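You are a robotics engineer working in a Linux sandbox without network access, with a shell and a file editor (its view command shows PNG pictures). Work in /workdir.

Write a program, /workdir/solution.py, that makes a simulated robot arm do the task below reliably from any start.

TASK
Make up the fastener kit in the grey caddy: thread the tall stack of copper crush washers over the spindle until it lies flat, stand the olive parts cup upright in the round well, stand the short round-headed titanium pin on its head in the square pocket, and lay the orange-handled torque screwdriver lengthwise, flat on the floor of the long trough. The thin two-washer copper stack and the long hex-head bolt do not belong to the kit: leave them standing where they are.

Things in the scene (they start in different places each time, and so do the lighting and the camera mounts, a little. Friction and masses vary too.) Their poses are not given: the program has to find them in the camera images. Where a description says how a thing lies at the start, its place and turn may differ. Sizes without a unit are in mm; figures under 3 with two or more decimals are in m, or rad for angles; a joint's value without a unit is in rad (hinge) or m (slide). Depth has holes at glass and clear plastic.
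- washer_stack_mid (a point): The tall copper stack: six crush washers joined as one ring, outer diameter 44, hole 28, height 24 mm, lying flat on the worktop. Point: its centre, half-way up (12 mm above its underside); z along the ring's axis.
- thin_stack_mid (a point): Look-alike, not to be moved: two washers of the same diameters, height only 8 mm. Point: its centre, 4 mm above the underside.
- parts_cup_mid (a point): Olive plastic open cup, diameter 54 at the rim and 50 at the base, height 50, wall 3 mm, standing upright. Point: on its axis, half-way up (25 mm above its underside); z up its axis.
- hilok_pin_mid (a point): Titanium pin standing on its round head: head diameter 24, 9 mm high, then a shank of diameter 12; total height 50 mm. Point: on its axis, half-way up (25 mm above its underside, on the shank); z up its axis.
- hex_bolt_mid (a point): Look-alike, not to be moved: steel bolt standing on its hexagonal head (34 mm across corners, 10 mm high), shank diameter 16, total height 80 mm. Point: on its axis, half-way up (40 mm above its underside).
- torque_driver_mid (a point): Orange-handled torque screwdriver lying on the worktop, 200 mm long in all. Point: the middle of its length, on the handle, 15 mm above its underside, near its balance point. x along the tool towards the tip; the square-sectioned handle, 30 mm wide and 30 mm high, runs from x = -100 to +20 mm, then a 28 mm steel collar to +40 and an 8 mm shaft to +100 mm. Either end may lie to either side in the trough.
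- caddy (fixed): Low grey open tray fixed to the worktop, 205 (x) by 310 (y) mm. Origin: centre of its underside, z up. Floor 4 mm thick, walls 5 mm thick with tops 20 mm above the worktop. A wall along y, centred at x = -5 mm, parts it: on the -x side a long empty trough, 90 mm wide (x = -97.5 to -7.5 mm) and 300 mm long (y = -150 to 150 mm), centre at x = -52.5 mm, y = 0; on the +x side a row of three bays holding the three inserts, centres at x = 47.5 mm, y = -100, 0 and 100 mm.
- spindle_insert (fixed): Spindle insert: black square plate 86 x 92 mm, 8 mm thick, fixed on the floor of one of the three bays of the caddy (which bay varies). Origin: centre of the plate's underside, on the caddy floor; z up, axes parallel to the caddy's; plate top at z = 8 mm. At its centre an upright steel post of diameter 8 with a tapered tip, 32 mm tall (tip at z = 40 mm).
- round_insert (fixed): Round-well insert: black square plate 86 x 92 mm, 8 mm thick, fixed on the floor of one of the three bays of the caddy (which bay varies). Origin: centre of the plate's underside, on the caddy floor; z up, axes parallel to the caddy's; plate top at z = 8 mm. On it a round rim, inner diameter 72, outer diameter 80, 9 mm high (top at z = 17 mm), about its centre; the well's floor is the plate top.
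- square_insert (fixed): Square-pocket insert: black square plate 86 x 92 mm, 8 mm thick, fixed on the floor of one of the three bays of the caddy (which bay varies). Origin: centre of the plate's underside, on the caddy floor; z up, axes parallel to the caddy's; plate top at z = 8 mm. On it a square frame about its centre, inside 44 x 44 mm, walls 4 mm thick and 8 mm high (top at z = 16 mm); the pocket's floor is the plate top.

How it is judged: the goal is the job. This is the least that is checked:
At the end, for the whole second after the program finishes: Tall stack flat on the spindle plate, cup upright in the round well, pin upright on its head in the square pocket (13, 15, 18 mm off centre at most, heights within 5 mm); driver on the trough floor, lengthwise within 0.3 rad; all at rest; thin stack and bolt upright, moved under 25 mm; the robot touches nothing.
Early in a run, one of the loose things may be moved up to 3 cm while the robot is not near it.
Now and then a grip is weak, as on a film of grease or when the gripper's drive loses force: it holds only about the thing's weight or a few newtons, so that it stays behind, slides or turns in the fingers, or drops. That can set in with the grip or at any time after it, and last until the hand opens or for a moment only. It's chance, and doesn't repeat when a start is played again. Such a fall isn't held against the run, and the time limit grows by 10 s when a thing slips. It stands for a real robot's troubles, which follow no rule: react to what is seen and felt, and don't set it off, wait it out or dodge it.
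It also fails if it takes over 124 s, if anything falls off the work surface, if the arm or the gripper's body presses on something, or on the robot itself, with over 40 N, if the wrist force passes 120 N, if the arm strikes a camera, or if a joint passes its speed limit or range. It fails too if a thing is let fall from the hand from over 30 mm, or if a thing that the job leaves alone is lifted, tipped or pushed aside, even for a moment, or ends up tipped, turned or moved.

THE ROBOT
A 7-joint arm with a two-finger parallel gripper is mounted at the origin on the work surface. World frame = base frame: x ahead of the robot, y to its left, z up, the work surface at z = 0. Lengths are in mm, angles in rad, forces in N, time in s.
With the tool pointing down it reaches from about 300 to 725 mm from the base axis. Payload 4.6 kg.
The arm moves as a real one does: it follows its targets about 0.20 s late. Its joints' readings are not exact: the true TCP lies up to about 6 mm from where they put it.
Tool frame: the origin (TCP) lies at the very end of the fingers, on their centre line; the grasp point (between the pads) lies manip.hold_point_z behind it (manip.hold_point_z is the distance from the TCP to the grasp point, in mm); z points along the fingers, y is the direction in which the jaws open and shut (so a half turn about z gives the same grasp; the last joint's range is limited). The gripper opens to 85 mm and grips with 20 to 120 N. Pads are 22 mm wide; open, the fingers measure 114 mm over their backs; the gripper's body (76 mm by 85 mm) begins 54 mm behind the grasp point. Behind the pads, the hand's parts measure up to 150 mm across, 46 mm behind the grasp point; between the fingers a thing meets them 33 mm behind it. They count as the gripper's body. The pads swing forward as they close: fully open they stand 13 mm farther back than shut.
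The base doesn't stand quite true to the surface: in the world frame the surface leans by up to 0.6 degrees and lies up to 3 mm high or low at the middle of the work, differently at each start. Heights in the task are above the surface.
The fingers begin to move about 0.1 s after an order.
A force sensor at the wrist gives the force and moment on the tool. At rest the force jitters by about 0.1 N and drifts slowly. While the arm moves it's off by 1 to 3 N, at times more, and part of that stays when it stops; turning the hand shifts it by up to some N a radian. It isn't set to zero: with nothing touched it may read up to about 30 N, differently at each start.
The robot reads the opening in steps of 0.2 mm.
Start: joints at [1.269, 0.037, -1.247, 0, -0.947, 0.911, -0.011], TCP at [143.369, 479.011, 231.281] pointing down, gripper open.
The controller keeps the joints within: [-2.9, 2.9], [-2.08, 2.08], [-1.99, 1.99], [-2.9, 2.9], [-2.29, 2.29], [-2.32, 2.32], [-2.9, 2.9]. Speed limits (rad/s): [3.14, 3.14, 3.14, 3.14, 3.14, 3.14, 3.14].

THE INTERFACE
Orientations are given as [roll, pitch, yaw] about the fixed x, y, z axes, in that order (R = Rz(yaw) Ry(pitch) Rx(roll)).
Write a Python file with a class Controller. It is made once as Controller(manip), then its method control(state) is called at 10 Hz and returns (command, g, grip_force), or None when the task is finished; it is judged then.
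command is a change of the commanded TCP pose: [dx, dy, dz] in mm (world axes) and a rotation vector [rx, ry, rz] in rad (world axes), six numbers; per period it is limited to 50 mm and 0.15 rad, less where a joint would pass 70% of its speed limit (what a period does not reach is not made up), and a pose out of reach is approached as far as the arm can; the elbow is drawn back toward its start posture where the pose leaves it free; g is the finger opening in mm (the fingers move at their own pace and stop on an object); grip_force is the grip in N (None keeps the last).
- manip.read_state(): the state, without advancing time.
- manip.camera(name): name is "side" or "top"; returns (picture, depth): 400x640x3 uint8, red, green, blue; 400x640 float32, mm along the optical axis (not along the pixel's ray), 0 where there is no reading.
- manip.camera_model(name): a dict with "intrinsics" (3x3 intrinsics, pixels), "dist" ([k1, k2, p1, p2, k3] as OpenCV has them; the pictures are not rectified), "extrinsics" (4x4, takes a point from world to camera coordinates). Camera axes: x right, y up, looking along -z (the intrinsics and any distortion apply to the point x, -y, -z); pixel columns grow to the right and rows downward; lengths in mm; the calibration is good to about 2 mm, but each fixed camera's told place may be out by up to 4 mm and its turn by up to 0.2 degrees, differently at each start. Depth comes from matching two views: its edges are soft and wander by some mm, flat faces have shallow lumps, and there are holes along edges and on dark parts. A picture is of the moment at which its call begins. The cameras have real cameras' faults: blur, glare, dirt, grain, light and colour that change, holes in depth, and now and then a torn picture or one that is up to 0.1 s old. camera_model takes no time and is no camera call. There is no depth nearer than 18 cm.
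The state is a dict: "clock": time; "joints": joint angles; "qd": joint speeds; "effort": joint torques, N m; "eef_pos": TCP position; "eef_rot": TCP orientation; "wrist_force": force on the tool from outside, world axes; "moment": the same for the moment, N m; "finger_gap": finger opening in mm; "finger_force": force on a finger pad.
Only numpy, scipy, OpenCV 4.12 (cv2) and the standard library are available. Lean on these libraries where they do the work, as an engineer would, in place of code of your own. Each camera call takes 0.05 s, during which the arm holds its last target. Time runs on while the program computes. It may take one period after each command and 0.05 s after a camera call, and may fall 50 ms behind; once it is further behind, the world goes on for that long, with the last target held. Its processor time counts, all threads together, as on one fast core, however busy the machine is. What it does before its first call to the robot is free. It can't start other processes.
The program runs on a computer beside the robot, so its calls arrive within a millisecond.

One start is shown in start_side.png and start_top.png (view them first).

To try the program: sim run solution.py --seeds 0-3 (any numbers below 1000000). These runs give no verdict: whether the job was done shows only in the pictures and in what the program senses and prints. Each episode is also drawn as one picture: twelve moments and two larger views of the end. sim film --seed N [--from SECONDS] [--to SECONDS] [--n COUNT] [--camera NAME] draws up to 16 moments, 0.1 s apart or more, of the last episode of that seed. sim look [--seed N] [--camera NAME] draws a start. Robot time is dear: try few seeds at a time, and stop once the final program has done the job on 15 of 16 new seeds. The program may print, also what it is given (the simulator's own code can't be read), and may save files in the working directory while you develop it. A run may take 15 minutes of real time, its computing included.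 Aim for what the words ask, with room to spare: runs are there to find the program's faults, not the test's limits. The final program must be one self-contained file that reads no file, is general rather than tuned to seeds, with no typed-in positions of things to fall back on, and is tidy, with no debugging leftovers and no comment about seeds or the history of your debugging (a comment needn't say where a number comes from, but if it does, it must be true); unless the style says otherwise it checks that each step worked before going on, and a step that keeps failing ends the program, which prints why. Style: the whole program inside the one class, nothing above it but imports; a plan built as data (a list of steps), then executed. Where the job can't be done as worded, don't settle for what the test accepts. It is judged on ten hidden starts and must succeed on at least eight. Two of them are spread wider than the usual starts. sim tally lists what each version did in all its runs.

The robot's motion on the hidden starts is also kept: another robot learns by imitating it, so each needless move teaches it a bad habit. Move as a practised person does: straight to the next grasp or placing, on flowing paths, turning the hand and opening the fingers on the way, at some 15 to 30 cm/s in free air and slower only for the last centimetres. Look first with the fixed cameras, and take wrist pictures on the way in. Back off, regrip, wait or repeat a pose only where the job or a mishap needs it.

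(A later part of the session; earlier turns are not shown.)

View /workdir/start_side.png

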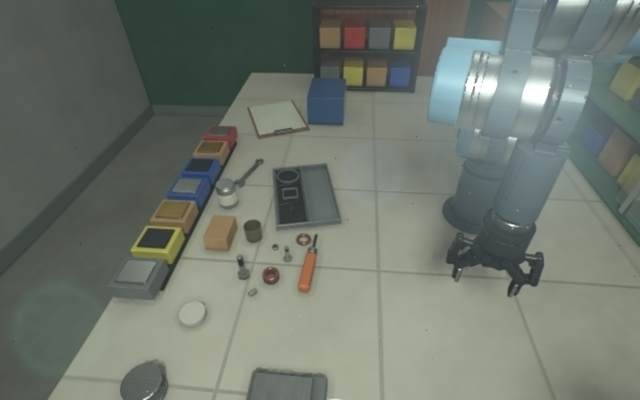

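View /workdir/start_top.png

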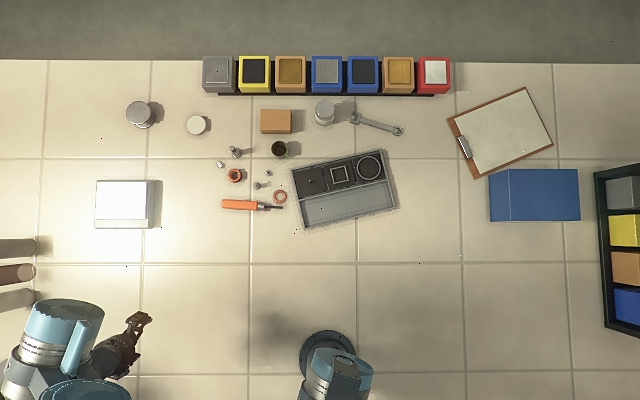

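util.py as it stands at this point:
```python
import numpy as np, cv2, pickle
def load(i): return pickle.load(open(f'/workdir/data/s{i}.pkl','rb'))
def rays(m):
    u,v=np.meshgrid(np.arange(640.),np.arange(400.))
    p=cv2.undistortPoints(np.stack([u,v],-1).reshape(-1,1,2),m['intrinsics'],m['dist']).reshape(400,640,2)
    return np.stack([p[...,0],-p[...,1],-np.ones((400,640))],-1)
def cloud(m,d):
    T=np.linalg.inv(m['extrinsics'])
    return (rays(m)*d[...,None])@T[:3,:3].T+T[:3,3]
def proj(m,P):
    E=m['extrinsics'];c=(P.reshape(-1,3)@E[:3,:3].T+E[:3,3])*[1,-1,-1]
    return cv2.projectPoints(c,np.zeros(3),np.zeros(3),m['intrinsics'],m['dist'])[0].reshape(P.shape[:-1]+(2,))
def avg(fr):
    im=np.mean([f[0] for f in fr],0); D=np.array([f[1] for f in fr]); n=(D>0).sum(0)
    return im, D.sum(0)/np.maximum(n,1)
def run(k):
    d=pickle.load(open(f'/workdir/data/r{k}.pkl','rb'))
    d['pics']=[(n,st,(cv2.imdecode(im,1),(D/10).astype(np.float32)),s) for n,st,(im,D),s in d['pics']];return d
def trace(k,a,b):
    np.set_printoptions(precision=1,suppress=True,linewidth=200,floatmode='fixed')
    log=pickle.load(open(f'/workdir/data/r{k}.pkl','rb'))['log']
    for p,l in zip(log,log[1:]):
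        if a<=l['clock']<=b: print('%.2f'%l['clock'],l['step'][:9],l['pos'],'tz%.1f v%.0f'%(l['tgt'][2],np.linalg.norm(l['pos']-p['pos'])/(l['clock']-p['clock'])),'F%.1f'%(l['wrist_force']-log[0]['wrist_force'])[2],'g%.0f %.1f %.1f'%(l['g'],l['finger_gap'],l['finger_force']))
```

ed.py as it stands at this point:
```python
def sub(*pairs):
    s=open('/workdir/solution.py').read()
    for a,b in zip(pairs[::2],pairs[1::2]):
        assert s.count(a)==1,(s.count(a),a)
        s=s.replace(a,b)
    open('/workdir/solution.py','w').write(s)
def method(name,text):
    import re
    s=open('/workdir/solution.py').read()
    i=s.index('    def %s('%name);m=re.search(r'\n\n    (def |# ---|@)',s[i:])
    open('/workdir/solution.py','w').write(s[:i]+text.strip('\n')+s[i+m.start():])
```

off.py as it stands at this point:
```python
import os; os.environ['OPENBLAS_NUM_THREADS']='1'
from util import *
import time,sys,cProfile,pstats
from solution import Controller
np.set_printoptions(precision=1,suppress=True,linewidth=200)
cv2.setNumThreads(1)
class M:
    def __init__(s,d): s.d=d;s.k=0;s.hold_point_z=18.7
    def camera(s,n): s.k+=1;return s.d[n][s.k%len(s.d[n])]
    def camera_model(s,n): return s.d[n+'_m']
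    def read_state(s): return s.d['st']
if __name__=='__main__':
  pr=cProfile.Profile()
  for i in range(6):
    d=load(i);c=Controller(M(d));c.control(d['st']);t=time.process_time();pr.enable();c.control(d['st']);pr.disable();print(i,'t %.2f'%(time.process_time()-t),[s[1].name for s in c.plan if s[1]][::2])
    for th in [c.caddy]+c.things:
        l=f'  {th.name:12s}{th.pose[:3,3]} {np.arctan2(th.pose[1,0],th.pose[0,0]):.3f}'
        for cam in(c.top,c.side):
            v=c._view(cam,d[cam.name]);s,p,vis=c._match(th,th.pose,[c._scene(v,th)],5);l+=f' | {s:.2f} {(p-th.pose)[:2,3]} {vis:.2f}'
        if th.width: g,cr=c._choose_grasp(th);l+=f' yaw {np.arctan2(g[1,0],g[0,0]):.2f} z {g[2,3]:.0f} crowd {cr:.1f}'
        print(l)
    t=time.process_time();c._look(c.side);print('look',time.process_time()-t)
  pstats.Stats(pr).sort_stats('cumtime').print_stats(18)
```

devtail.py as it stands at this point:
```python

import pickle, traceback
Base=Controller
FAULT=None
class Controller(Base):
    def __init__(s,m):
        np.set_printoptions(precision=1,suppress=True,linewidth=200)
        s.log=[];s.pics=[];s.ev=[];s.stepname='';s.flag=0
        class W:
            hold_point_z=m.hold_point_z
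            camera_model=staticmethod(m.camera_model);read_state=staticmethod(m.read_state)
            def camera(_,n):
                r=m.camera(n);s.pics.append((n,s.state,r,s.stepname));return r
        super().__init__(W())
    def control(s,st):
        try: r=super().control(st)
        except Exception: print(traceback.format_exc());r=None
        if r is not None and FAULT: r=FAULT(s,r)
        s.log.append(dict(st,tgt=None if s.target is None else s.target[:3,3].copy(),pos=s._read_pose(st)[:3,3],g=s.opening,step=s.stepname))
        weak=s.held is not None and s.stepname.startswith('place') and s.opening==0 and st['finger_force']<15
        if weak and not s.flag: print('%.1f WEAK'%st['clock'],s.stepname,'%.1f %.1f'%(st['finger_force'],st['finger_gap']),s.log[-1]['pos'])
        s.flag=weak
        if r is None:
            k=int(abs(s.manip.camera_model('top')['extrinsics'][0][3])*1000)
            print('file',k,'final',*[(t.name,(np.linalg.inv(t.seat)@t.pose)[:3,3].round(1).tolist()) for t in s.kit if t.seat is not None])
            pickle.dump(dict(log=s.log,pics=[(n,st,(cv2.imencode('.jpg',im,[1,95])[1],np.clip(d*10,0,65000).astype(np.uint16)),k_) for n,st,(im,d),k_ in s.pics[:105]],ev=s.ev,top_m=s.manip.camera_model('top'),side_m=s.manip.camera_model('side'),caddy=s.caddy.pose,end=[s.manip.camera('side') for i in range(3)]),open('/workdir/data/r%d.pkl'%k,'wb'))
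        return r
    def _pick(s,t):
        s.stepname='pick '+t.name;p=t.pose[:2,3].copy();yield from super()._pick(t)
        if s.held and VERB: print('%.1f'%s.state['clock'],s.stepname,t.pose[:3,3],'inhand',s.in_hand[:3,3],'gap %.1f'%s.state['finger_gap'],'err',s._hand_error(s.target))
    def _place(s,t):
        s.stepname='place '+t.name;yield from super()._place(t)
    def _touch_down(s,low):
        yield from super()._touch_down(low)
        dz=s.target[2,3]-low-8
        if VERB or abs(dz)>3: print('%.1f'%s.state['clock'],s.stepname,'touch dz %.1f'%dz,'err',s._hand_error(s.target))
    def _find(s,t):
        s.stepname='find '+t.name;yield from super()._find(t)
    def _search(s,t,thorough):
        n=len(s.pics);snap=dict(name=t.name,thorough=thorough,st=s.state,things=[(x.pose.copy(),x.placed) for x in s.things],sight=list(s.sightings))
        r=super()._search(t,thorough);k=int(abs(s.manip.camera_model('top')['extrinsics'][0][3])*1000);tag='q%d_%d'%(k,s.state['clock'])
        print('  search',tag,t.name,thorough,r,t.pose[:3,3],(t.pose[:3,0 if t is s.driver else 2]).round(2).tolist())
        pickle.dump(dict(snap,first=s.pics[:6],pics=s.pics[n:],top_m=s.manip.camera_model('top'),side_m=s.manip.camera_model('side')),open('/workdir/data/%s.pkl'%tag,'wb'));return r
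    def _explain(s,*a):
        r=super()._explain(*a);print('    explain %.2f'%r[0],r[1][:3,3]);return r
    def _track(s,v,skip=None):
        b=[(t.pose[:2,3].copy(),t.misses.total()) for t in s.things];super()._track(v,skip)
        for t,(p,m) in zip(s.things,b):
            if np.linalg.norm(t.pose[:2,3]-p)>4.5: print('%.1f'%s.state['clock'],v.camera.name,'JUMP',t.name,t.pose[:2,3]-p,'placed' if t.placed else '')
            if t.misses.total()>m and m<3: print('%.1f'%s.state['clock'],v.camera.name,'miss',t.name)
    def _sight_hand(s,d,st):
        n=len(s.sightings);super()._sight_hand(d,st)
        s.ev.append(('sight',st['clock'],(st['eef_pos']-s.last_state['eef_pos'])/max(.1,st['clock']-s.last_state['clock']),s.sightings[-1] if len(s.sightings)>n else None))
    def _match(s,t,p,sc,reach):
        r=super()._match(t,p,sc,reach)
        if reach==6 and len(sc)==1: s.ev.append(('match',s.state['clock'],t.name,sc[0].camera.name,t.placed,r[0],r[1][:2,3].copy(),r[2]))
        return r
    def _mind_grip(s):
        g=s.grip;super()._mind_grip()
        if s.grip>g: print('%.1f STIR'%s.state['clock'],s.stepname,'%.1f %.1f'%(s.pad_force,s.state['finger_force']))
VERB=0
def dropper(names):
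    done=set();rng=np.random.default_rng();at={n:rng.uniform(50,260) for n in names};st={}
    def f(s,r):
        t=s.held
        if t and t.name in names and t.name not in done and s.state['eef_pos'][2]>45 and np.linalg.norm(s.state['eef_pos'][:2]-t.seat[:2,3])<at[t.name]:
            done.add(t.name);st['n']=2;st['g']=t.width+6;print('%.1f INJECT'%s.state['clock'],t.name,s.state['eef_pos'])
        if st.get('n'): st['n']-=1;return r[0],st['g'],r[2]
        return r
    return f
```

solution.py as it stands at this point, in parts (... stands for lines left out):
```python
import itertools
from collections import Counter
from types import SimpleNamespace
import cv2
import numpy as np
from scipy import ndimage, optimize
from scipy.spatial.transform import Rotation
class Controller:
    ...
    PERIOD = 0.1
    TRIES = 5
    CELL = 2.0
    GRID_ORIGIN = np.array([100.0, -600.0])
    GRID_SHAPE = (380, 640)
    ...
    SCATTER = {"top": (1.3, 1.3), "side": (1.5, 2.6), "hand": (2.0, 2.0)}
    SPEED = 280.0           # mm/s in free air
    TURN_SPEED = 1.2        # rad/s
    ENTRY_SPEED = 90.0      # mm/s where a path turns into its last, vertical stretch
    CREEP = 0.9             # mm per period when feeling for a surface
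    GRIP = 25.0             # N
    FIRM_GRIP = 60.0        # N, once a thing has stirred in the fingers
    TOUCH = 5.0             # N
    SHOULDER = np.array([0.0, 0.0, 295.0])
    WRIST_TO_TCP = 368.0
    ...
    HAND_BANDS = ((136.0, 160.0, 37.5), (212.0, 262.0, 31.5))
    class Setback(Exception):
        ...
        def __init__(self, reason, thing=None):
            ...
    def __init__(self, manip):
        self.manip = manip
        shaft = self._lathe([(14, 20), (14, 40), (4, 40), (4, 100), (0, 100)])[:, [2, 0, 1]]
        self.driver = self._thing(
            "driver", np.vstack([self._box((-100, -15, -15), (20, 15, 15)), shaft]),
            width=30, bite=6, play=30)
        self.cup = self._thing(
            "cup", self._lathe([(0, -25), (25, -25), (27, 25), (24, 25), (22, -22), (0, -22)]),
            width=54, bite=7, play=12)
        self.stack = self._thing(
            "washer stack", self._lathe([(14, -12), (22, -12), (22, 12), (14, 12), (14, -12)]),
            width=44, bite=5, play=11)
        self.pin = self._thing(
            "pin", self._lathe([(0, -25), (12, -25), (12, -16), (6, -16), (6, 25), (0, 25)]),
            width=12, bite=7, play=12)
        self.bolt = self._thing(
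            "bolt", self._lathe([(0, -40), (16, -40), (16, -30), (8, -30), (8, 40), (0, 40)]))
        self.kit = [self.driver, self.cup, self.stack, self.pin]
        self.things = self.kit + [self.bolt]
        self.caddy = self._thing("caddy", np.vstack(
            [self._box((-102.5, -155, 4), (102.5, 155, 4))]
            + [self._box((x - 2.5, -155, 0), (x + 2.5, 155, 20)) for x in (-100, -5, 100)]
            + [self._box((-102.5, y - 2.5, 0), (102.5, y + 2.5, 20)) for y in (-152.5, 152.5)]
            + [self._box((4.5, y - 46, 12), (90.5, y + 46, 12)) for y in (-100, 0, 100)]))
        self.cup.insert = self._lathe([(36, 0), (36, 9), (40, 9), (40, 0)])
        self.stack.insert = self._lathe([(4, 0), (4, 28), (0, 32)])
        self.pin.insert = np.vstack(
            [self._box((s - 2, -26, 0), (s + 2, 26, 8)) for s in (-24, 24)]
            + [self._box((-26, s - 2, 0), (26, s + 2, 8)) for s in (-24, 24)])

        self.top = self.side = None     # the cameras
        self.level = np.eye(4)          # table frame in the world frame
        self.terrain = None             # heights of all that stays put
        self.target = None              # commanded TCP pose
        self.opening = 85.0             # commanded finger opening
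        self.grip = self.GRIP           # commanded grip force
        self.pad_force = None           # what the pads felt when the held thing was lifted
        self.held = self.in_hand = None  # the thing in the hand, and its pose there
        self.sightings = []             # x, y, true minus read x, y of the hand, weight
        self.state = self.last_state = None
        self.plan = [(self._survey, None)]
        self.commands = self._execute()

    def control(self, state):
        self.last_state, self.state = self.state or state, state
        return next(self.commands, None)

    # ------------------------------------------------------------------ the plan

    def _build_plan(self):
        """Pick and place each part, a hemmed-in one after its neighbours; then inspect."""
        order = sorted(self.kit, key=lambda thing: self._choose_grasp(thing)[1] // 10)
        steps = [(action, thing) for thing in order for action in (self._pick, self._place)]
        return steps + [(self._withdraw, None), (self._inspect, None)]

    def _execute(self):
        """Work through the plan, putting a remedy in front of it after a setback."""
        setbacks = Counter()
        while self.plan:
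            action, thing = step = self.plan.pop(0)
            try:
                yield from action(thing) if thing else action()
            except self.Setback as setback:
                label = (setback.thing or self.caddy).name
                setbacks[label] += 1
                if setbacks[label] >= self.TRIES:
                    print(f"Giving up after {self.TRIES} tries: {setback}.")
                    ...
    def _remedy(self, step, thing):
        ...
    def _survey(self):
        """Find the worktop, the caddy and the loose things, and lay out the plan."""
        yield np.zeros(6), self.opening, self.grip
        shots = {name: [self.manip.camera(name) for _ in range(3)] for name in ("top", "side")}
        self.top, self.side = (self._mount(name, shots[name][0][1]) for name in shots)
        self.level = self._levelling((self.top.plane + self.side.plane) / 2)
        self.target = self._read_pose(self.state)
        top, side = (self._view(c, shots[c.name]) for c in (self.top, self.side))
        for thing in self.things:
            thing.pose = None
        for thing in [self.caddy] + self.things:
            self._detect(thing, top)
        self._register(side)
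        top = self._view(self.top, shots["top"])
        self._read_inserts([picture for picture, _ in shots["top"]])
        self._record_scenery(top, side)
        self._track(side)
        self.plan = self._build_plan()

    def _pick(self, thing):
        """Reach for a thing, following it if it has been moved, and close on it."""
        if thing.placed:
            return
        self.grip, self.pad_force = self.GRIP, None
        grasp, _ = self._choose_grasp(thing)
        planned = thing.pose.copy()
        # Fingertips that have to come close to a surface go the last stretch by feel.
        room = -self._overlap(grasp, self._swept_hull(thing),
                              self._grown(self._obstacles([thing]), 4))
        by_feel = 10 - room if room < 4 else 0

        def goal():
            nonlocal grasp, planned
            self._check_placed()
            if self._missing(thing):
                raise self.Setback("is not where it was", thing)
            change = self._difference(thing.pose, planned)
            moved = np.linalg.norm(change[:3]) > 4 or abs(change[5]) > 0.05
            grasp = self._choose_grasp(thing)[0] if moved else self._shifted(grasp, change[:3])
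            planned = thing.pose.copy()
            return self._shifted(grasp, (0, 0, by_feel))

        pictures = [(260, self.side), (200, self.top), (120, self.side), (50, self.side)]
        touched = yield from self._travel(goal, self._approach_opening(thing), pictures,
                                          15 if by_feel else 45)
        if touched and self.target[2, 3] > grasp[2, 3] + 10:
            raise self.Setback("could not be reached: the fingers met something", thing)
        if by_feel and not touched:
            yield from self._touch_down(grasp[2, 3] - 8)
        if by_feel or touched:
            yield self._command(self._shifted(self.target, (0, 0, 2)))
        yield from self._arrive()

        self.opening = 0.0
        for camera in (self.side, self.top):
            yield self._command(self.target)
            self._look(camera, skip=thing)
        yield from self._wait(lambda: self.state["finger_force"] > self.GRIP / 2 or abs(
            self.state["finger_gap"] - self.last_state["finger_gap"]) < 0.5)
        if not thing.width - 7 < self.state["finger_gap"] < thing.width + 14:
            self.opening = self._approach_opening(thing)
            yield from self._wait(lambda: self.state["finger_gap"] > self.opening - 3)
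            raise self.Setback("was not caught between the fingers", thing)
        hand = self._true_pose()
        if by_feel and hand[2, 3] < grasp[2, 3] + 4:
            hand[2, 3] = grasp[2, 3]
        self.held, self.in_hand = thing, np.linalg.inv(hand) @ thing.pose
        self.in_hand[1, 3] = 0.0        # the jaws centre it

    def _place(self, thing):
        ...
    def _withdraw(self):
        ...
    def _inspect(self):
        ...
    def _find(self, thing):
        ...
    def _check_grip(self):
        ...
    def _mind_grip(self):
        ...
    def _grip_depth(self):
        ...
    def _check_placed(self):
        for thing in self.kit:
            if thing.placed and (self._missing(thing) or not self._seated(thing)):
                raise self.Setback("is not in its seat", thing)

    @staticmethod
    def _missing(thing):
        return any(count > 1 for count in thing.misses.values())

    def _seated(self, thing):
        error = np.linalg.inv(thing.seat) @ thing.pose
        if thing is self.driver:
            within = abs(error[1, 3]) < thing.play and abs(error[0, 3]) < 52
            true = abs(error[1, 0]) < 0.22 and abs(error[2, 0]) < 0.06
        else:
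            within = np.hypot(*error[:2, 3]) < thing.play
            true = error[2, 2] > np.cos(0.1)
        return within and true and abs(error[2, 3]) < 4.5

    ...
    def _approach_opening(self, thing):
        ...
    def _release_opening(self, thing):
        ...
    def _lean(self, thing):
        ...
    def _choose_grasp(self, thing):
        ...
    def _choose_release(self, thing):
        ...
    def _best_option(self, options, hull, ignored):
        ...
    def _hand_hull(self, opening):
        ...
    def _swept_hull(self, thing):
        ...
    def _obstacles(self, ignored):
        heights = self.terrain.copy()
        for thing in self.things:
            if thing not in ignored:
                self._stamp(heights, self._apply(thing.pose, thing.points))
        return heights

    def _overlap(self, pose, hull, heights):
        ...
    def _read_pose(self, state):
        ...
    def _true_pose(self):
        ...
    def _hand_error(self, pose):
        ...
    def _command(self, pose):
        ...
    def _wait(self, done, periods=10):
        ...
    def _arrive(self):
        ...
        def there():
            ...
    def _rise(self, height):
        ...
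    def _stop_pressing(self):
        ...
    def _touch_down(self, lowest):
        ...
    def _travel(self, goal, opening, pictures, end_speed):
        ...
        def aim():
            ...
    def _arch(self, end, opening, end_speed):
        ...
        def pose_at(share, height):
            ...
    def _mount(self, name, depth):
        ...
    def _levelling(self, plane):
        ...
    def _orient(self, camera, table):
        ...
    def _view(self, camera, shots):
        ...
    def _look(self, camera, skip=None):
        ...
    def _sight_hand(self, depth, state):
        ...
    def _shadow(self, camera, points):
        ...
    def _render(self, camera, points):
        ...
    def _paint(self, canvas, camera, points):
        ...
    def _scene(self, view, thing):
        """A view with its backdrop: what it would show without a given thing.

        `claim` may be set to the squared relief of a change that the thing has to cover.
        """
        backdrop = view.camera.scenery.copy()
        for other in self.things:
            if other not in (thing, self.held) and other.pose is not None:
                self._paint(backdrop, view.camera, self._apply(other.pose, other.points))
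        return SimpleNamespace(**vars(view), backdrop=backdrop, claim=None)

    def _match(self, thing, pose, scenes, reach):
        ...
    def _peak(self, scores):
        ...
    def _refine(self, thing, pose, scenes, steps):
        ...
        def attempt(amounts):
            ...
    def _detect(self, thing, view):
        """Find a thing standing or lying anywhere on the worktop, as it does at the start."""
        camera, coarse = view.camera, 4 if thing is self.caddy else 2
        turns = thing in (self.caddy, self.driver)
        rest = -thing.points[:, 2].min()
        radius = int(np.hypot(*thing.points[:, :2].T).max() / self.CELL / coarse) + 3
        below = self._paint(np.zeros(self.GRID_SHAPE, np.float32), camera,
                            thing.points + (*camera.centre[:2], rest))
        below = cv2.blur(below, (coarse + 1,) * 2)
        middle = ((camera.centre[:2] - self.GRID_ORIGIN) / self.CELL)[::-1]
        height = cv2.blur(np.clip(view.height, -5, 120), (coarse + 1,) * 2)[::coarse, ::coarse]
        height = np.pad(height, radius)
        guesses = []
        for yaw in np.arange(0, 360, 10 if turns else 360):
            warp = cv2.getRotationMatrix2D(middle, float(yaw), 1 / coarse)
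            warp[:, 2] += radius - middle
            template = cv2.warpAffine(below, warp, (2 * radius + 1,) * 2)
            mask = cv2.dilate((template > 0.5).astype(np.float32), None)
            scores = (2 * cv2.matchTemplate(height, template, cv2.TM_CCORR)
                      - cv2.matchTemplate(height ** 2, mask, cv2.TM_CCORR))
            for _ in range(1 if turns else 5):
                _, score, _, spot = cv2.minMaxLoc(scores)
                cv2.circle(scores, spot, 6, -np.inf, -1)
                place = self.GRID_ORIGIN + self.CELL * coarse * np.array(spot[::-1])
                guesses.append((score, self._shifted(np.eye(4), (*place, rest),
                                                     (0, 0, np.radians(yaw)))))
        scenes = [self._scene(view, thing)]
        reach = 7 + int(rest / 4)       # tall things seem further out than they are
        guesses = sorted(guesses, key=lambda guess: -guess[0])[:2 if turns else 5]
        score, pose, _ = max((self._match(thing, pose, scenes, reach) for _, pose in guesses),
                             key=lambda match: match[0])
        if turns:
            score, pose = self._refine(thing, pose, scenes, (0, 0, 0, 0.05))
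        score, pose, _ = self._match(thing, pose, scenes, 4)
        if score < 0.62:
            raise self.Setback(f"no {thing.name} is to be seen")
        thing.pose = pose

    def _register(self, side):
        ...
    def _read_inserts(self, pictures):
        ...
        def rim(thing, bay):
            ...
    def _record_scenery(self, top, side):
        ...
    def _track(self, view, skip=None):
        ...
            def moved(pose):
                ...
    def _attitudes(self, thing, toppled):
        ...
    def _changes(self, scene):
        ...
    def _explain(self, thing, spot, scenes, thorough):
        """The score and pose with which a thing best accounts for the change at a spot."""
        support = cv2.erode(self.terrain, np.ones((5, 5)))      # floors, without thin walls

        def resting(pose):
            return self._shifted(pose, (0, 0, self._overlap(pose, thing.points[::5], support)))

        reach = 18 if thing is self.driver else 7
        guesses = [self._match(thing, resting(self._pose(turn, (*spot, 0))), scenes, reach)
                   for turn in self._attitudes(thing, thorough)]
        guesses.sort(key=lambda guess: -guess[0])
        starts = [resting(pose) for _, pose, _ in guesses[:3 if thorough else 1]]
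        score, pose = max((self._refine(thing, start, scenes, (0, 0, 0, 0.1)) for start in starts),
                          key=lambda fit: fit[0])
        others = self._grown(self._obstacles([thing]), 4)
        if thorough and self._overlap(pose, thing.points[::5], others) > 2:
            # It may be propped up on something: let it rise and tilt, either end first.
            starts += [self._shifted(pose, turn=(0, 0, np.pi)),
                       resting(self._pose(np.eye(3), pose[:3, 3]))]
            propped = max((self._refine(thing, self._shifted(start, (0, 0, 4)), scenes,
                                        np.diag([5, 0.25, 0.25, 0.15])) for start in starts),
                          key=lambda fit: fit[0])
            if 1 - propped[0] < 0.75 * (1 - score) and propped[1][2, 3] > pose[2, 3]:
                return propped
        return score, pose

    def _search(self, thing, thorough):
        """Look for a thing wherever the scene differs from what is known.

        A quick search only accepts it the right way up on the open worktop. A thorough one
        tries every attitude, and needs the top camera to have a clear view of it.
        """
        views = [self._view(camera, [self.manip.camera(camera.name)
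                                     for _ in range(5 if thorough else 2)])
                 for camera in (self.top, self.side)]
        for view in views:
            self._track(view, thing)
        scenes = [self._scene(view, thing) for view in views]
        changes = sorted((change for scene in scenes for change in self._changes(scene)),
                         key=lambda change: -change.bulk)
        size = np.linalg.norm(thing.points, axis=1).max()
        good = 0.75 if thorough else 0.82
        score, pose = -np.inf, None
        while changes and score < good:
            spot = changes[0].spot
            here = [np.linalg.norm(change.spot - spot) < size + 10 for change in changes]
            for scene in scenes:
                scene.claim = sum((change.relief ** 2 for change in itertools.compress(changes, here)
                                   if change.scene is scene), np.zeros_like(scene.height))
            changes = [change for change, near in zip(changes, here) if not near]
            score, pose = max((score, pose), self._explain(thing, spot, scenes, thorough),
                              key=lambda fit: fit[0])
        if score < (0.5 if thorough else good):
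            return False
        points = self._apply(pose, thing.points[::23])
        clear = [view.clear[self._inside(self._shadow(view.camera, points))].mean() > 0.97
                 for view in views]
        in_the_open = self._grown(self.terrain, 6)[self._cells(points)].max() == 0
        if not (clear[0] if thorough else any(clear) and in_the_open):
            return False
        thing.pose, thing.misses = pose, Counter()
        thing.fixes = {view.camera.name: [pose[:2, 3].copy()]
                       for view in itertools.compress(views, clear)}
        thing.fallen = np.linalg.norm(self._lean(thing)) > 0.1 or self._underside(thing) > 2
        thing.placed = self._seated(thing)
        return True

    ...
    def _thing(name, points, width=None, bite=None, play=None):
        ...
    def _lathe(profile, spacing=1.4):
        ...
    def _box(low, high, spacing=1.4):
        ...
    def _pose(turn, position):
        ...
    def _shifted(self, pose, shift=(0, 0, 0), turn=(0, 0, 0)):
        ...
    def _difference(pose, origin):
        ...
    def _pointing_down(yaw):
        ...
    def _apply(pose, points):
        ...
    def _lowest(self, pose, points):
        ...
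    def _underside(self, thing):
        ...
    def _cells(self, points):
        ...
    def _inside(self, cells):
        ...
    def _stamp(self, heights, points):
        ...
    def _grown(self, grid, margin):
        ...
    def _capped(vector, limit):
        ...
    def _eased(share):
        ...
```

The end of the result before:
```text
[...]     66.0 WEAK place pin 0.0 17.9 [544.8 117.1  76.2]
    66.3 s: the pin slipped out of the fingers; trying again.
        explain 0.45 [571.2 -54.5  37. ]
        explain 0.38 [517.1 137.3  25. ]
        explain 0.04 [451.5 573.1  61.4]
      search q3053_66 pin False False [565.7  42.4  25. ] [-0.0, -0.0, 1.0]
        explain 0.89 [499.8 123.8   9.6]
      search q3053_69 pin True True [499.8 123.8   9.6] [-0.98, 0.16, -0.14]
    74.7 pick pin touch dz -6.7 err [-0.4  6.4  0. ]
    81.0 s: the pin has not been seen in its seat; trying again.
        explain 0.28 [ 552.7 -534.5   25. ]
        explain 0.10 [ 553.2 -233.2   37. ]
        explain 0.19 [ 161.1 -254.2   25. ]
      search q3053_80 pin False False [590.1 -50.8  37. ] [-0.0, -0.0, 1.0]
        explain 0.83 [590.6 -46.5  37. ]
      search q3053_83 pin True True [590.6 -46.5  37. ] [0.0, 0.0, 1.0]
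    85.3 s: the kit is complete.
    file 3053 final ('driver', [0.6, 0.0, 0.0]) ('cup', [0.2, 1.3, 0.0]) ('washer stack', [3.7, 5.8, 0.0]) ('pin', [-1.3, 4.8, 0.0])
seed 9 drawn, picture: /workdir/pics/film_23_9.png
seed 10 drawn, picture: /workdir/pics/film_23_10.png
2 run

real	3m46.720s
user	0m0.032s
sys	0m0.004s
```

```bash
cd /workdir; cat > ends.py <<'E'
import cv2,sys,numpy as np
o=[]
for f in sys.argv[1:]:
    im=cv2.imread(f);a=np.hstack([im[800:960,140:440],im[820:1070,720:1020][:,:][0:160]]) if 0 else im[810:1070,730:1000]
    a=cv2.resize(a,None,fx=1.75,fy=1.75,interpolation=cv2.INTER_CUBIC);cv2.putText(a,f.split('_')[-1][:-4],(5,20),0,.7,(0,255,255),2);o.append(a)
while len(o)%4 and len(o)>4:o.append(0*o[0])
cv2.imwrite('pics/ends.png',np.vstack([np.hstack(o[i:i+4]) for i in range(0,len(o),4)]))
E
python3 ends.py pics/film_23_9.png pics/film_23_10.png pics/film_19_11.png; python3 -c "
from util import *
trace(3053,73,81)"
```

View /workdir/pics/ends.png

```text
73.08 pick pin [497.1 118.2  13.1] tz10.2 v11 F0.3 g32 31.9 0.0
73.17 pick pin [497.1 118.2  12.2] tz9.3 v10 F0.3 g32 31.9 0.0
73.28 pick pin [497.0 118.2  11.2] tz8.4 v10 F0.1 g32 31.9 0.0
73.38 pick pin [497.0 118.2  10.3] tz7.5 v9 F0.0 g32 31.9 0.0
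73.47 pick pin [497.0 118.2   9.4] tz6.6 v9 F0.2 g32 31.9 0.0
73.58 pick pin [497.0 118.2   8.5] tz5.7 v9 F0.2 g32 31.9 0.0
73.67 pick pin [497.0 118.2   7.6] tz4.8 v9 F0.2 g32 31.9 0.0
73.78 pick pin [497.0 118.2   6.7] tz3.9 v9 F0.3 g32 31.9 0.0
73.88 pick pin [497.0 118.2   5.8] tz3.0 v9 F0.3 g32 31.9 0.0
73.97 pick pin [497.0 118.2   4.8] tz2.1 v9 F0.3 g32 31.9 0.0
74.08 pick pin [497.0 118.2   4.0] tz1.2 v9 F0.4 g32 31.9 0.0
74.17 pick pin [497.0 118.2   3.0] tz0.3 v9 F0.7 g32 31.9 0.0
74.28 pick pin [497.0 118.2   2.2] tz-0.6 v9 F0.0 g32 31.9 0.0
74.38 pick pin [497.0 118.2   1.2] tz-1.5 v9 F-0.2 g32 31.9 0.0
74.47 pick pin [497.0 118.2   0.4] tz-2.4 v9 F-0.1 g32 31.9 0.0
74.58 pick pin [497.1 118.2  -0.5] tz-0.5 v8 F6.9 g32 31.9 3.5
74.67 pick pin [497.2 118.2  -0.8] tz1.5 v4 F28.4 g32 31.9 14.1
74.78 pick pin [497.2 118.1  -0.6] tz1.5 v2 F16.3 g0 31.9 8.1
74.88 pick pin [497.0 117.9  -0.2] tz1.5 v5 F2.0 g0 31.9 0.8
75.03 pick pin [496.7 117.6   0.5] tz1.5 v6 F2.0 g0 11.2 9.5
75.17 place pin [496.6 118.3   0.9] tz6.7 v5 F-0.0 g0 10.6 27.6
75.28 place pin [496.8 118.3   1.4] tz16.3 v6 F-0.3 g0 10.6 27.6
75.38 place pin [496.8 118.2   4.1] tz30.2 v27 F-0.7 g0 10.6 27.6
75.47 place pin [496.9 118.1  10.4] tz46.7 v63 F-0.6 g0 10.6 27.6
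75.58 place pin [497.4 117.5  20.8] tz57.5 v104 F-0.4 g0 10.6 27.6
75.67 place pin [499.1 114.8  34.4] tz64.8 v140 F0.3 g0 10.6 27.6
75.78 place pin [501.9 110.0  47.3] tz69.7 v140 F1.0 g0 10.6 27.6
75.88 place pin [505.6 102.7  57.3] tz73.1 v129 F0.9 g0 10.6 27.6
75.97 place pin [509.7  94.0  64.6] tz78.5 v121 F-0.0 g0 10.6 27.6
76.08 place pin [514.6  85.4  69.8] tz84.5 v111 F0.1 g0 10.6 27.6
76.17 place pin [519.6  75.7  74.7] tz90.1 v120 F-0.7 g0 10.6 27.6
76.28 place pin [524.7  65.5  80.1] tz95.2 v126 F-0.8 g0 10.6 27.6
76.38 place pin [529.8  55.4  85.6] tz99.8 v126 F-0.0 g0 10.6 27.6
76.47 place pin [534.9  45.5  90.9] tz104.2 v123 F-0.8 g0 10.6 27.6
76.58 place pin [539.9  35.6  95.8] tz108.4 v121 F-0.7 g0 10.6 27.6
76.67 place pin [544.9  25.7 100.3] tz112.2 v119 F-0.9 g0 10.6 27.6
76.78 place pin [549.9  15.9 104.6] tz115.3 v118 F0.2 g0 10.6 27.6
76.88 place pin [554.8   6.1 108.6] tz115.6 v117 F-0.2 g0 10.6 27.6
76.97 place pin [559.7  -3.7 112.0] tz113.0 v115 F-2.3 g0 10.6 27.6
77.08 place pin [564.7 -13.4 114.0] tz109.3 v111 F0.5 g0 10.6 27.6
77.22 place pin [571.5 -26.4 113.7] tz104.7 v98 F-0.5 g0 10.6 27.6
77.33 place pin [575.2 -33.1 111.7] tz98.8 v79 F-0.4 g0 10.6 27.6
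77.47 place pin [581.2 -43.6 107.8] tz89.9 v85 F0.3 g0 10.6 27.6
77.58 place pin [583.9 -48.7 103.5] tz79.5 v72 F0.5 g0 10.6 27.6
77.67 place pin [586.9 -54.0  97.2] tz70.6 v87 F-0.4 g0 10.6 27.6
77.78 place pin [589.0 -57.5  88.6] tz62.4 v96 F-0.8 g0 10.6 27.6
77.88 place pin [589.8 -59.0  78.9] tz56.8 v98 F0.4 g0 10.6 27.6
77.97 place pin [590.0 -59.3  70.0] tz53.0 v89 F-0.2 g0 10.6 27.6
78.08 place pin [590.1 -59.5  62.9] tz50.5 v71 F-0.1 g0 10.6 27.6
78.17 place pin [590.4 -59.6  57.8] tz48.8 v51 F-0.7 g0 10.6 27.6
78.28 place pin [590.4 -59.7  53.8] tz47.9 v39 F0.1 g0 10.6 27.6
78.38 place pin [590.4 -59.8  51.2] tz47.0 v27 F-0.0 g0 10.6 27.6
78.47 place pin [590.5 -59.8  49.4] tz46.1 v17 F-0.2 g0 10.6 27.6
78.58 place pin [590.5 -59.8  48.2] tz45.2 v12 F0.1 g0 10.6 27.6
78.67 place pin [590.6 -59.8  47.2] tz44.3 v10 F0.1 g0 10.6 27.6
78.78 place pin [590.7 -59.8  46.3] tz43.4 v9 F0.2 g0 10.6 27.6
78.88 place pin [590.8 -59.7  45.5] tz42.5 v9 F0.2 g0 10.6 27.6
78.97 place pin [590.8 -59.7  44.5] tz41.6 v9 F0.0 g0 10.6 27.6
79.08 place pin [590.7 -59.8  43.5] tz40.7 v10 F-0.2 g0 10.6 27.6
79.17 place pin [590.6 -59.9  42.6] tz39.8 v10 F0.0 g0 10.6 27.6
79.28 place pin [590.5 -59.9  41.6] tz38.9 v9 F0.0 g0 10.6 27.6
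79.38 place pin [590.5 -59.9  40.7] tz38.0 v9 F-0.1 g0 10.6 27.6
79.47 place pin [590.5 -59.9  39.8] tz37.1 v9 F-0.0 g0 10.6 27.6
79.58 place pin [590.2 -60.0  39.5] tz39.5 v5 F13.1 g0 10.6 28.1
79.67 place pin [590.0 -60.1  39.4] tz39.5 v1 F16.8 g25 10.6 28.2
79.78 place pin [590.1 -60.0  39.5] tz39.5 v1 F11.6 g25 10.6 28.0
79.92 place pin [590.0 -60.0  38.9] tz44.4 v4 F0.3 g25 24.9 0.0
80.08 place pin [590.2 -60.0  39.4] tz58.3 v4 F-0.1 g25 24.9 0.0
80.17 place pin [590.4 -59.8  41.5] tz78.3 v21 F0.1 g25 24.9 0.0
80.28 place pin [590.2 -60.2  49.7] tz100.6 v82 F-0.0 g25 24.9 0.0
80.38 place pin [590.4 -60.3  64.6] tz120.6 v150 F0.4 g25 24.9 0.0
80.47 place pin [591.0 -60.1  83.4] tz134.5 v188 F0.3 g25 24.9 0.0
80.58 place pin [591.3 -60.0 103.2] tz139.5 v198 F0.7 g25 24.9 0.0
80.67 place pin [591.3 -60.0 120.4] tz139.5 v171 F1.0 g25 24.9 0.0
80.78 place pin [591.1 -59.9 131.4] tz139.5 v110 F1.1 g25 24.9 0.0
80.88 place pin [590.8 -59.9 136.3] tz139.5 v49 F0.6 g25 24.9 0.0
80.97 find pin [590.5 -59.9 138.0] tz139.5 v17 F0.3 g32 24.9 0.0
```

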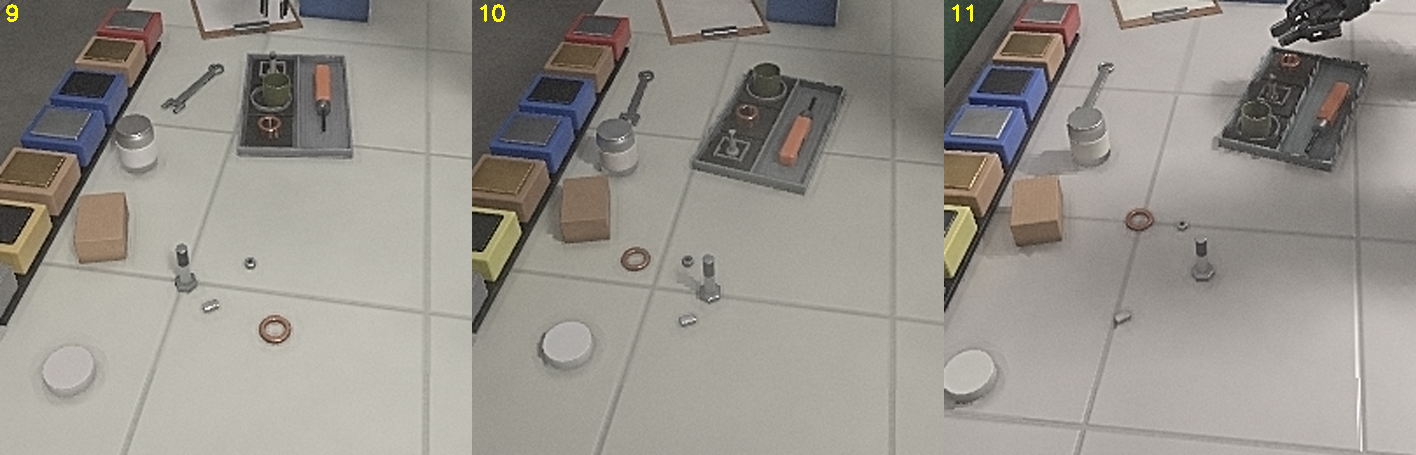

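```bash
cd /workdir; python3 - <<'E'
from ed import *
method('_build_plan','''
    def _build_plan(self):
        """Pick and place each part, then inspect.

        The driver goes first and the bays are filled from the far end, so that no part
        hides the next one's seat. A part that is hemmed in waits for its neighbours.
        """
        bays = sorted((self.cup, self.stack, self.pin),
                      key=lambda thing: -np.linalg.norm(thing.seat[:3, 3] - self.side.centre))
        order = sorted([self.driver] + bays, key=lambda thing: self._choose_grasp(thing)[1] // 10)
        steps = [(action, thing) for thing in order for action in (self._pick, self._place)]
        return steps + [(self._withdraw, None), (self._inspect, None)]
''')
sub('''        for thing in self.things:
            thing.pose = None
        for thing in [self.caddy] + self.things:
            self._detect(thing, top)
''','''        self.things = []
        for thing in [self.caddy] + self.kit + [self.bolt]:
            thing.pose = self._detect(thing, top)
            if thing.pose is None and thing is not self.bolt:
                raise self.Setback(f"no {thing.name} is to be seen")
            if thing.pose is not None and thing is not self.caddy:
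                self.things.append(thing)
''','        self.things = self.kit + [self.bolt]\n','',
'''        self.top = self.side = None ''','''        self.things = []                # the loose things that are kept track of
        self.top = self.side = None ''',
'''        if score < 0.62:
            raise self.Setback(f"no {thing.name} is to be seen")
        thing.pose = pose
''','''        return pose if score > 0.62 else None
''',' and other.pose is not None:',':',
'"""Find a thing standing or lying anywhere on the worktop, as it does at the start."""','"""The pose of a thing that is the right way up anywhere on the worktop, or None."""',
'''        if by_feel and not touched:
            yield from self._touch_down(grasp[2, 3] - 8)
''','''        to_the_floor = self._lowest(grasp, self._hand_hull(thing.width)) < self._underside(thing) + 3
        if by_feel and not touched:
            yield from self._touch_down(grasp[2, 3] - (10 if to_the_floor else 4))
''','if by_feel and hand[2, 3] <','if to_the_floor and hand[2, 3] <',
'''    def _seated(self, thing):
        error = np.linalg.inv(thing.seat) @ thing.pose''','''    def _seated(self, thing, pose):
        error = np.linalg.inv(thing.seat) @ pose''','not self._seated(thing))','not self._seated(thing, thing.pose))','self._seated(thing)\n','self._seated(thing, pose)\n',
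'''        others = self._grown(self._obstacles([thing]), 4)
        if thorough and''','''        if not thorough or (score > 0.72 and self._seated(thing, pose)):
            return score, pose
        others = self._grown(self._obstacles([thing]), 4)
        if''')
E
sed -i 's/s.pics\[:105\]/s.pics[:85]/' devtail.py; python3 off.py 2>&1 | grep -E "^[0-9] t|Error" && cat solution.py devtail.py > dev.py && time sim run dev.py --seeds 12-19
```

```text
0 t 0.94 ['driver', 'pin', 'washer stack', 'cup']
1 t 0.90 ['driver', 'cup', 'pin', 'washer stack']
2 t 1.05 ['driver', 'cup', 'washer stack', 'pin']
3 t 1.03 ['driver', 'washer stack', 'cup', 'pin']
4 t 0.84 ['driver', 'cup', 'pin', 'washer stack']
5 t 1.06 ['driver', 'pin', 'washer stack', 'cup']
seed 12: ran (34.3 s, 0.9 s of it while the program computed)
  peaks (forces smoothed over 0.04 s; joint_speed as a share of its limit): {'wrist_N': 20.06, 'joint_speed': 0.23}
  printed:
    3.5 side JUMP cup [20.1  5.4] 
    4.6 top JUMP cup [1.8 5.8] 
    32.8 s: the kit is complete.
    file 11920 final ('driver', [1.0, -0.1, 0.0]) ('cup', [-2.1, -3.6, 0.0]) ('washer stack', [0.8, 1.0, 0.0]) ('pin', [1.2, -1.8, 0.0])
seed 13: ran (31.24 s, 0.64 s of it while the program computed)
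  peaks (forces smoothed over 0.04 s; joint_speed as a share of its limit): {'wrist_N': 39.08, 'joint_speed': 0.26}
  printed:
    3.8 side miss pin
    9.0 side JUMP driver [ 8.7 10.6] placed
    9.2 top JUMP driver [ -4.3 -13.8] placed
    19.3 STIR place cup 24.5 5.3
    19.3 WEAK place cup 5.3 52.3 [646.7 190.4  19.4]
    22.8 place cup touch dz 3.4 err [-0.9 -6.1  0. ]
    29.7 s: the kit is complete.
    file 30731 final ('driver', [-1.0, -3.7, 0.0]) ('cup', [2.5, 1.8, 0.0]) ('washer stack', [1.3, 0.8, 0.0]) ('pin', [3.6, 0.2, 0.0])
seed 14: ran (38.47 s, 0.57 s of it while the program computed)
  peaks (forces smoothed over 0.04 s; joint_speed as a share of its limit): {'wrist_N': 25.59, 'joint_speed': 0.53}
  printed:
    4.6 side JUMP driver [-9.3  5.8] 
    31.5 pick driver touch dz -6.7 err [ 1.8 -0.6  0. ]
    37.0 s: the kit is complete.
    file 3229 final ('driver', [0.8, -2.0, 0.0]) ('cup', [1.2, -0.2, 0.0]) ('washer stack', [2.1, -2.0, 0.0]) ('pin', [-0.1, -1.7, 0.0])
seed 15: ran (5.62 s, 2.17 s of it while the program computed)
  peaks (forces smoothed over 0.04 s; joint_speed as a share of its limit): {'wrist_N': 0.04, 'joint_speed': 0.0}
  printed:
    0.1 s: the inserts cannot be told apart; trying again.
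    1.0 s: the inserts cannot be told apart; trying again.
    1.8 s: the inserts cannot be told apart; trying again.
    2.6 s: the inserts cannot be told apart; trying again.
    Giving up after 5 tries: the inserts cannot be told apart.
    file 28886 final
seed 16: ran (5.67 s, 2.23 s of it while the program computed)
  peaks (forces smoothed over 0.04 s; joint_speed as a share of its limit): {'wrist_N': 0.04, 'joint_speed': 0.0}
  printed:
    0.1 s: the inserts cannot be told apart; trying again.
    1.0 s: the inserts cannot be told apart; trying again.
    1.9 s: the inserts cannot be told apart; trying again.
    2.8 s: the inserts cannot be told apart; trying again.
    Giving up after 5 tries: the inserts cannot be told apart.
    file 42020 final
seed 17: ran (35.08 s, 0.47 s of it while the program computed)
  peaks (forces smoothed over 0.04 s; joint_speed as a share of its limit): {'wrist_N': 27.99, 'joint_speed': 0.31}
  printed:
    3.8 top JUMP pin [13.7 16.6] 
    22.6 WEAK place pin 2.1 11.9 [ 474.7 -299.7   35.9]
    22.8 place pin touch dz 4.3 err [0.7 3.1 0. ]
    33.6 s: the kit is complete.
    file 31578 final ('driver', [-0.5, -2.3, 0.0]) ('cup', [1.8, -0.9, 0.0]) ('washer stack', [1.3, 0.0, 0.0]) ('pin', [1.6, -2.0, 0.0])
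seed 18: ran (31.4 s, 0.4 s of it while the program computed)
  peaks (forces smoothed over 0.04 s; joint_speed as a share of its limit): {'wrist_N': 30.19, 'joint_speed': 0.29}
  printed:
    2.2 side JUMP driver [16.4  1.3] 
    10.2 side JUMP driver [4.1 7.4] placed
    10.4 top JUMP driver [-3.3 -8.6] placed
    29.9 s: the kit is complete.
    file 23285 final ('driver', [-2.4, -1.4, 0.0]) ('cup', [-0.5, 1.4, 0.0]) ('washer stack', [1.3, -0.5, 0.0]) ('pin', [0.5, -0.2, 0.0])
seed 19: ran (5.63 s, 2.18 s of it while the program computed)
  peaks (forces smoothed over 0.04 s; joint_speed as a share of its limit): {'wrist_N': 0.03, 'joint_speed': 0.0}
  printed:
    0.1 s: the inserts cannot be told apart; trying again.
    1.1 s: the inserts cannot be told apart; trying again.
    1.9 s: the inserts cannot be told apart; trying again.
    2.7 s: the inserts cannot be told apart; trying again.
    Giving up after 5 tries: the inserts cannot be told apart.
    file 9363 final
seed 12 drawn, picture: /workdir/pics/film_31_12.png
seed 13 drawn, picture: /workdir/pics/film_31_13.png
seed 14 drawn, picture: /workdir/pics/film_31_14.png
seed 15 drawn, picture: /workdir/pics/film_31_15.png
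seed 16 drawn, picture: /workdir/pics/film_31_16.png
seed 17 drawn, picture: /workdir/pics/film_31_17.png
seed 18 drawn, picture: /workdir/pics/film_31_18.png
seed 19 drawn, picture: /workdir/pics/film_31_19.png
8 run

real	2m49.709s
user	0m0.049s
sys	0m0.000s
```

```bash
cd /workdir; cat > v6.py <<'E'
from off import *
import glob
def sets():
    for i in range(3): yield 's%d'%i,load(i)
    for f in sorted(glob.glob('data/r*.pkl')):
        try: d=run(f[6:-4])
        except Exception: continue
        d['top']=[p[2] for p in d['pics'][:3]];d['side']=[p[2] for p in d['pics'][3:6]];d['st']=d['log'][0];yield f,d
class C(Controller):
    def _refine(s,t,*a):
        r=super()._refine(t,*a)
        if t is s.caddy: print('caddy %.2f'%r[0],r[1][:2,3],'%.2f'%np.arctan2(r[1][1,0],r[1][0,0]),end=' ')
        return r
    def _read_inserts(s,p):
        pk=s._peak
        def f(x): r=pk(x);print('%.2f'%r[0],r[1] if r[0]>.3 else '',end=' ');return r
        s._peak=f
        try: super()._read_inserts(p)
        finally: del s._peak
if __name__=='__main__':
  o=[]
  for f,d in sets():
    c=C(M(d));c.state=c.last_state=d['st'];print(f,end=' ')
    try: list(c._survey())
    except c.Setback as e: print('FAIL',end='');o.append(cv2.resize(d['top'][0][0][110:290,260:470,::-1],None,fx=3,fy=3))
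    print()
  if o: cv2.imwrite('pics/a.png',np.hstack(o))
E
python3 v6.py
```

View /workdir/pics/a.png

```text
s0 caddy 0.89 [ 554.4 -269.5] -0.24 -0.01  0.07  0.57 [-0.4 -0. ] 0.71 [0.  0.2] 0.17  0.08  
s1 caddy 0.89 [ 407.  -107.7] 0.22 0.39 [-0.4 -0.5] 0.04  0.09  0.09  0.60 [-0.3 -0. ] 0.08  
s2 caddy 0.88 [ 439.1 -196.3] -0.21 0.57 [0.6 1.1] 0.06  0.03  0.11  0.09  0.72 [0.8 1.3] 
data/r11920.pkl caddy 0.89 [ 579.5 -126.7] -0.16 0.40 [ 1.1 -2.6] 0.06  0.07  0.15  0.61 [ 0.6 -1.5] 0.09  
data/r21547.pkl caddy 0.89 [ 582.9 -177.9] -0.11 -0.00  0.11  0.62 [0.4 0.3] 0.79 [-0.1  0.5] 0.20  0.12  
data/r22644.pkl caddy 0.89 [ 509.5 -257.7] -0.13 0.13  0.57 [ 0.7 -0.1] 0.01  0.15  0.05  0.67 [ 0.8 -0.1] 
data/r23285.pkl caddy 0.88 [ 580.6 -119.7] -0.21 0.11  0.01  0.57 [ 0.1 -0.1] 0.22  0.66 [-0.6  0.3] 0.09  
data/r26846.pkl caddy 0.89 [ 516.7 -232.9] -0.21 0.48 [-1.  0.] 0.06  0.13  0.10  0.59 [-1.3 -0.2] 0.19  
data/r27710.pkl caddy 0.88 [ 563.5 -167.3] 0.04 0.09  0.62 [0.9 0.6] 0.00  0.24  0.06  0.80 [0.3 0.2] 
data/r28886.pkl caddy 0.89 [ 561.1 -170.8] -0.23 0.29  0.17  0.34 [ 1.3 -1.7] 0.21  0.23  0.12  FAIL
data/r3053.pkl caddy 0.88 [ 529.6 -146.8] -0.17 0.55 [-0.1 -0.1] 0.12  0.00  0.06  0.09  0.68 [ 0.1 -0.4] 
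data/r30731.pkl caddy 0.89 [474.6 -90.4] -0.12 0.03  0.59 [ 0.2 -0.5] 0.07  0.74 [-0.2 -0.1] 0.07  0.14  
data/r31578.pkl caddy 0.88 [ 424.  -293.7] -0.07 0.08  0.03  0.61 [-1.  0.] 0.16  0.74 [-0.8  0.5] 0.11  
data/r3229.pkl caddy 0.89 [ 528.6 -193.2] 0.18 0.49 [ 1.7 -1.8] 0.19  0.03  0.09  0.26  0.66 [ 0.4 -0.6] 
data/r36996.pkl caddy 0.89 [ 397.7 -176.9] -0.24 0.16  0.04  0.54 [-1.6 -0.7] 0.20  0.62 [-1.  -0.3] 0.13  
data/r42020.pkl caddy 0.89 [ 425.  -290.9] -0.07 0.12  0.07  0.11  -0.05  0.37 [ 0.1 -2.5] 0.27  FAIL
data/r6326.pkl caddy 0.88 [ 625.  -151.9] -0.06 0.60 [-0.6 -0.3] 0.08  0.02  0.06  0.13  0.76 [-0.6  0.2] 
data/r9363.pkl caddy 0.88 [ 535.9 -270.2] -0.22 0.17  0.05  0.14  0.14  0.31 [ 0.7 -2.2] 0.21  FAIL
data/r9609.pkl caddy 0.87 [ 455.8 -258.4] 0.14 0.57 [ 0.3 -0.6] 0.22  0.01  0.11  0.22  0.67 [-0.8 -1. ]
```

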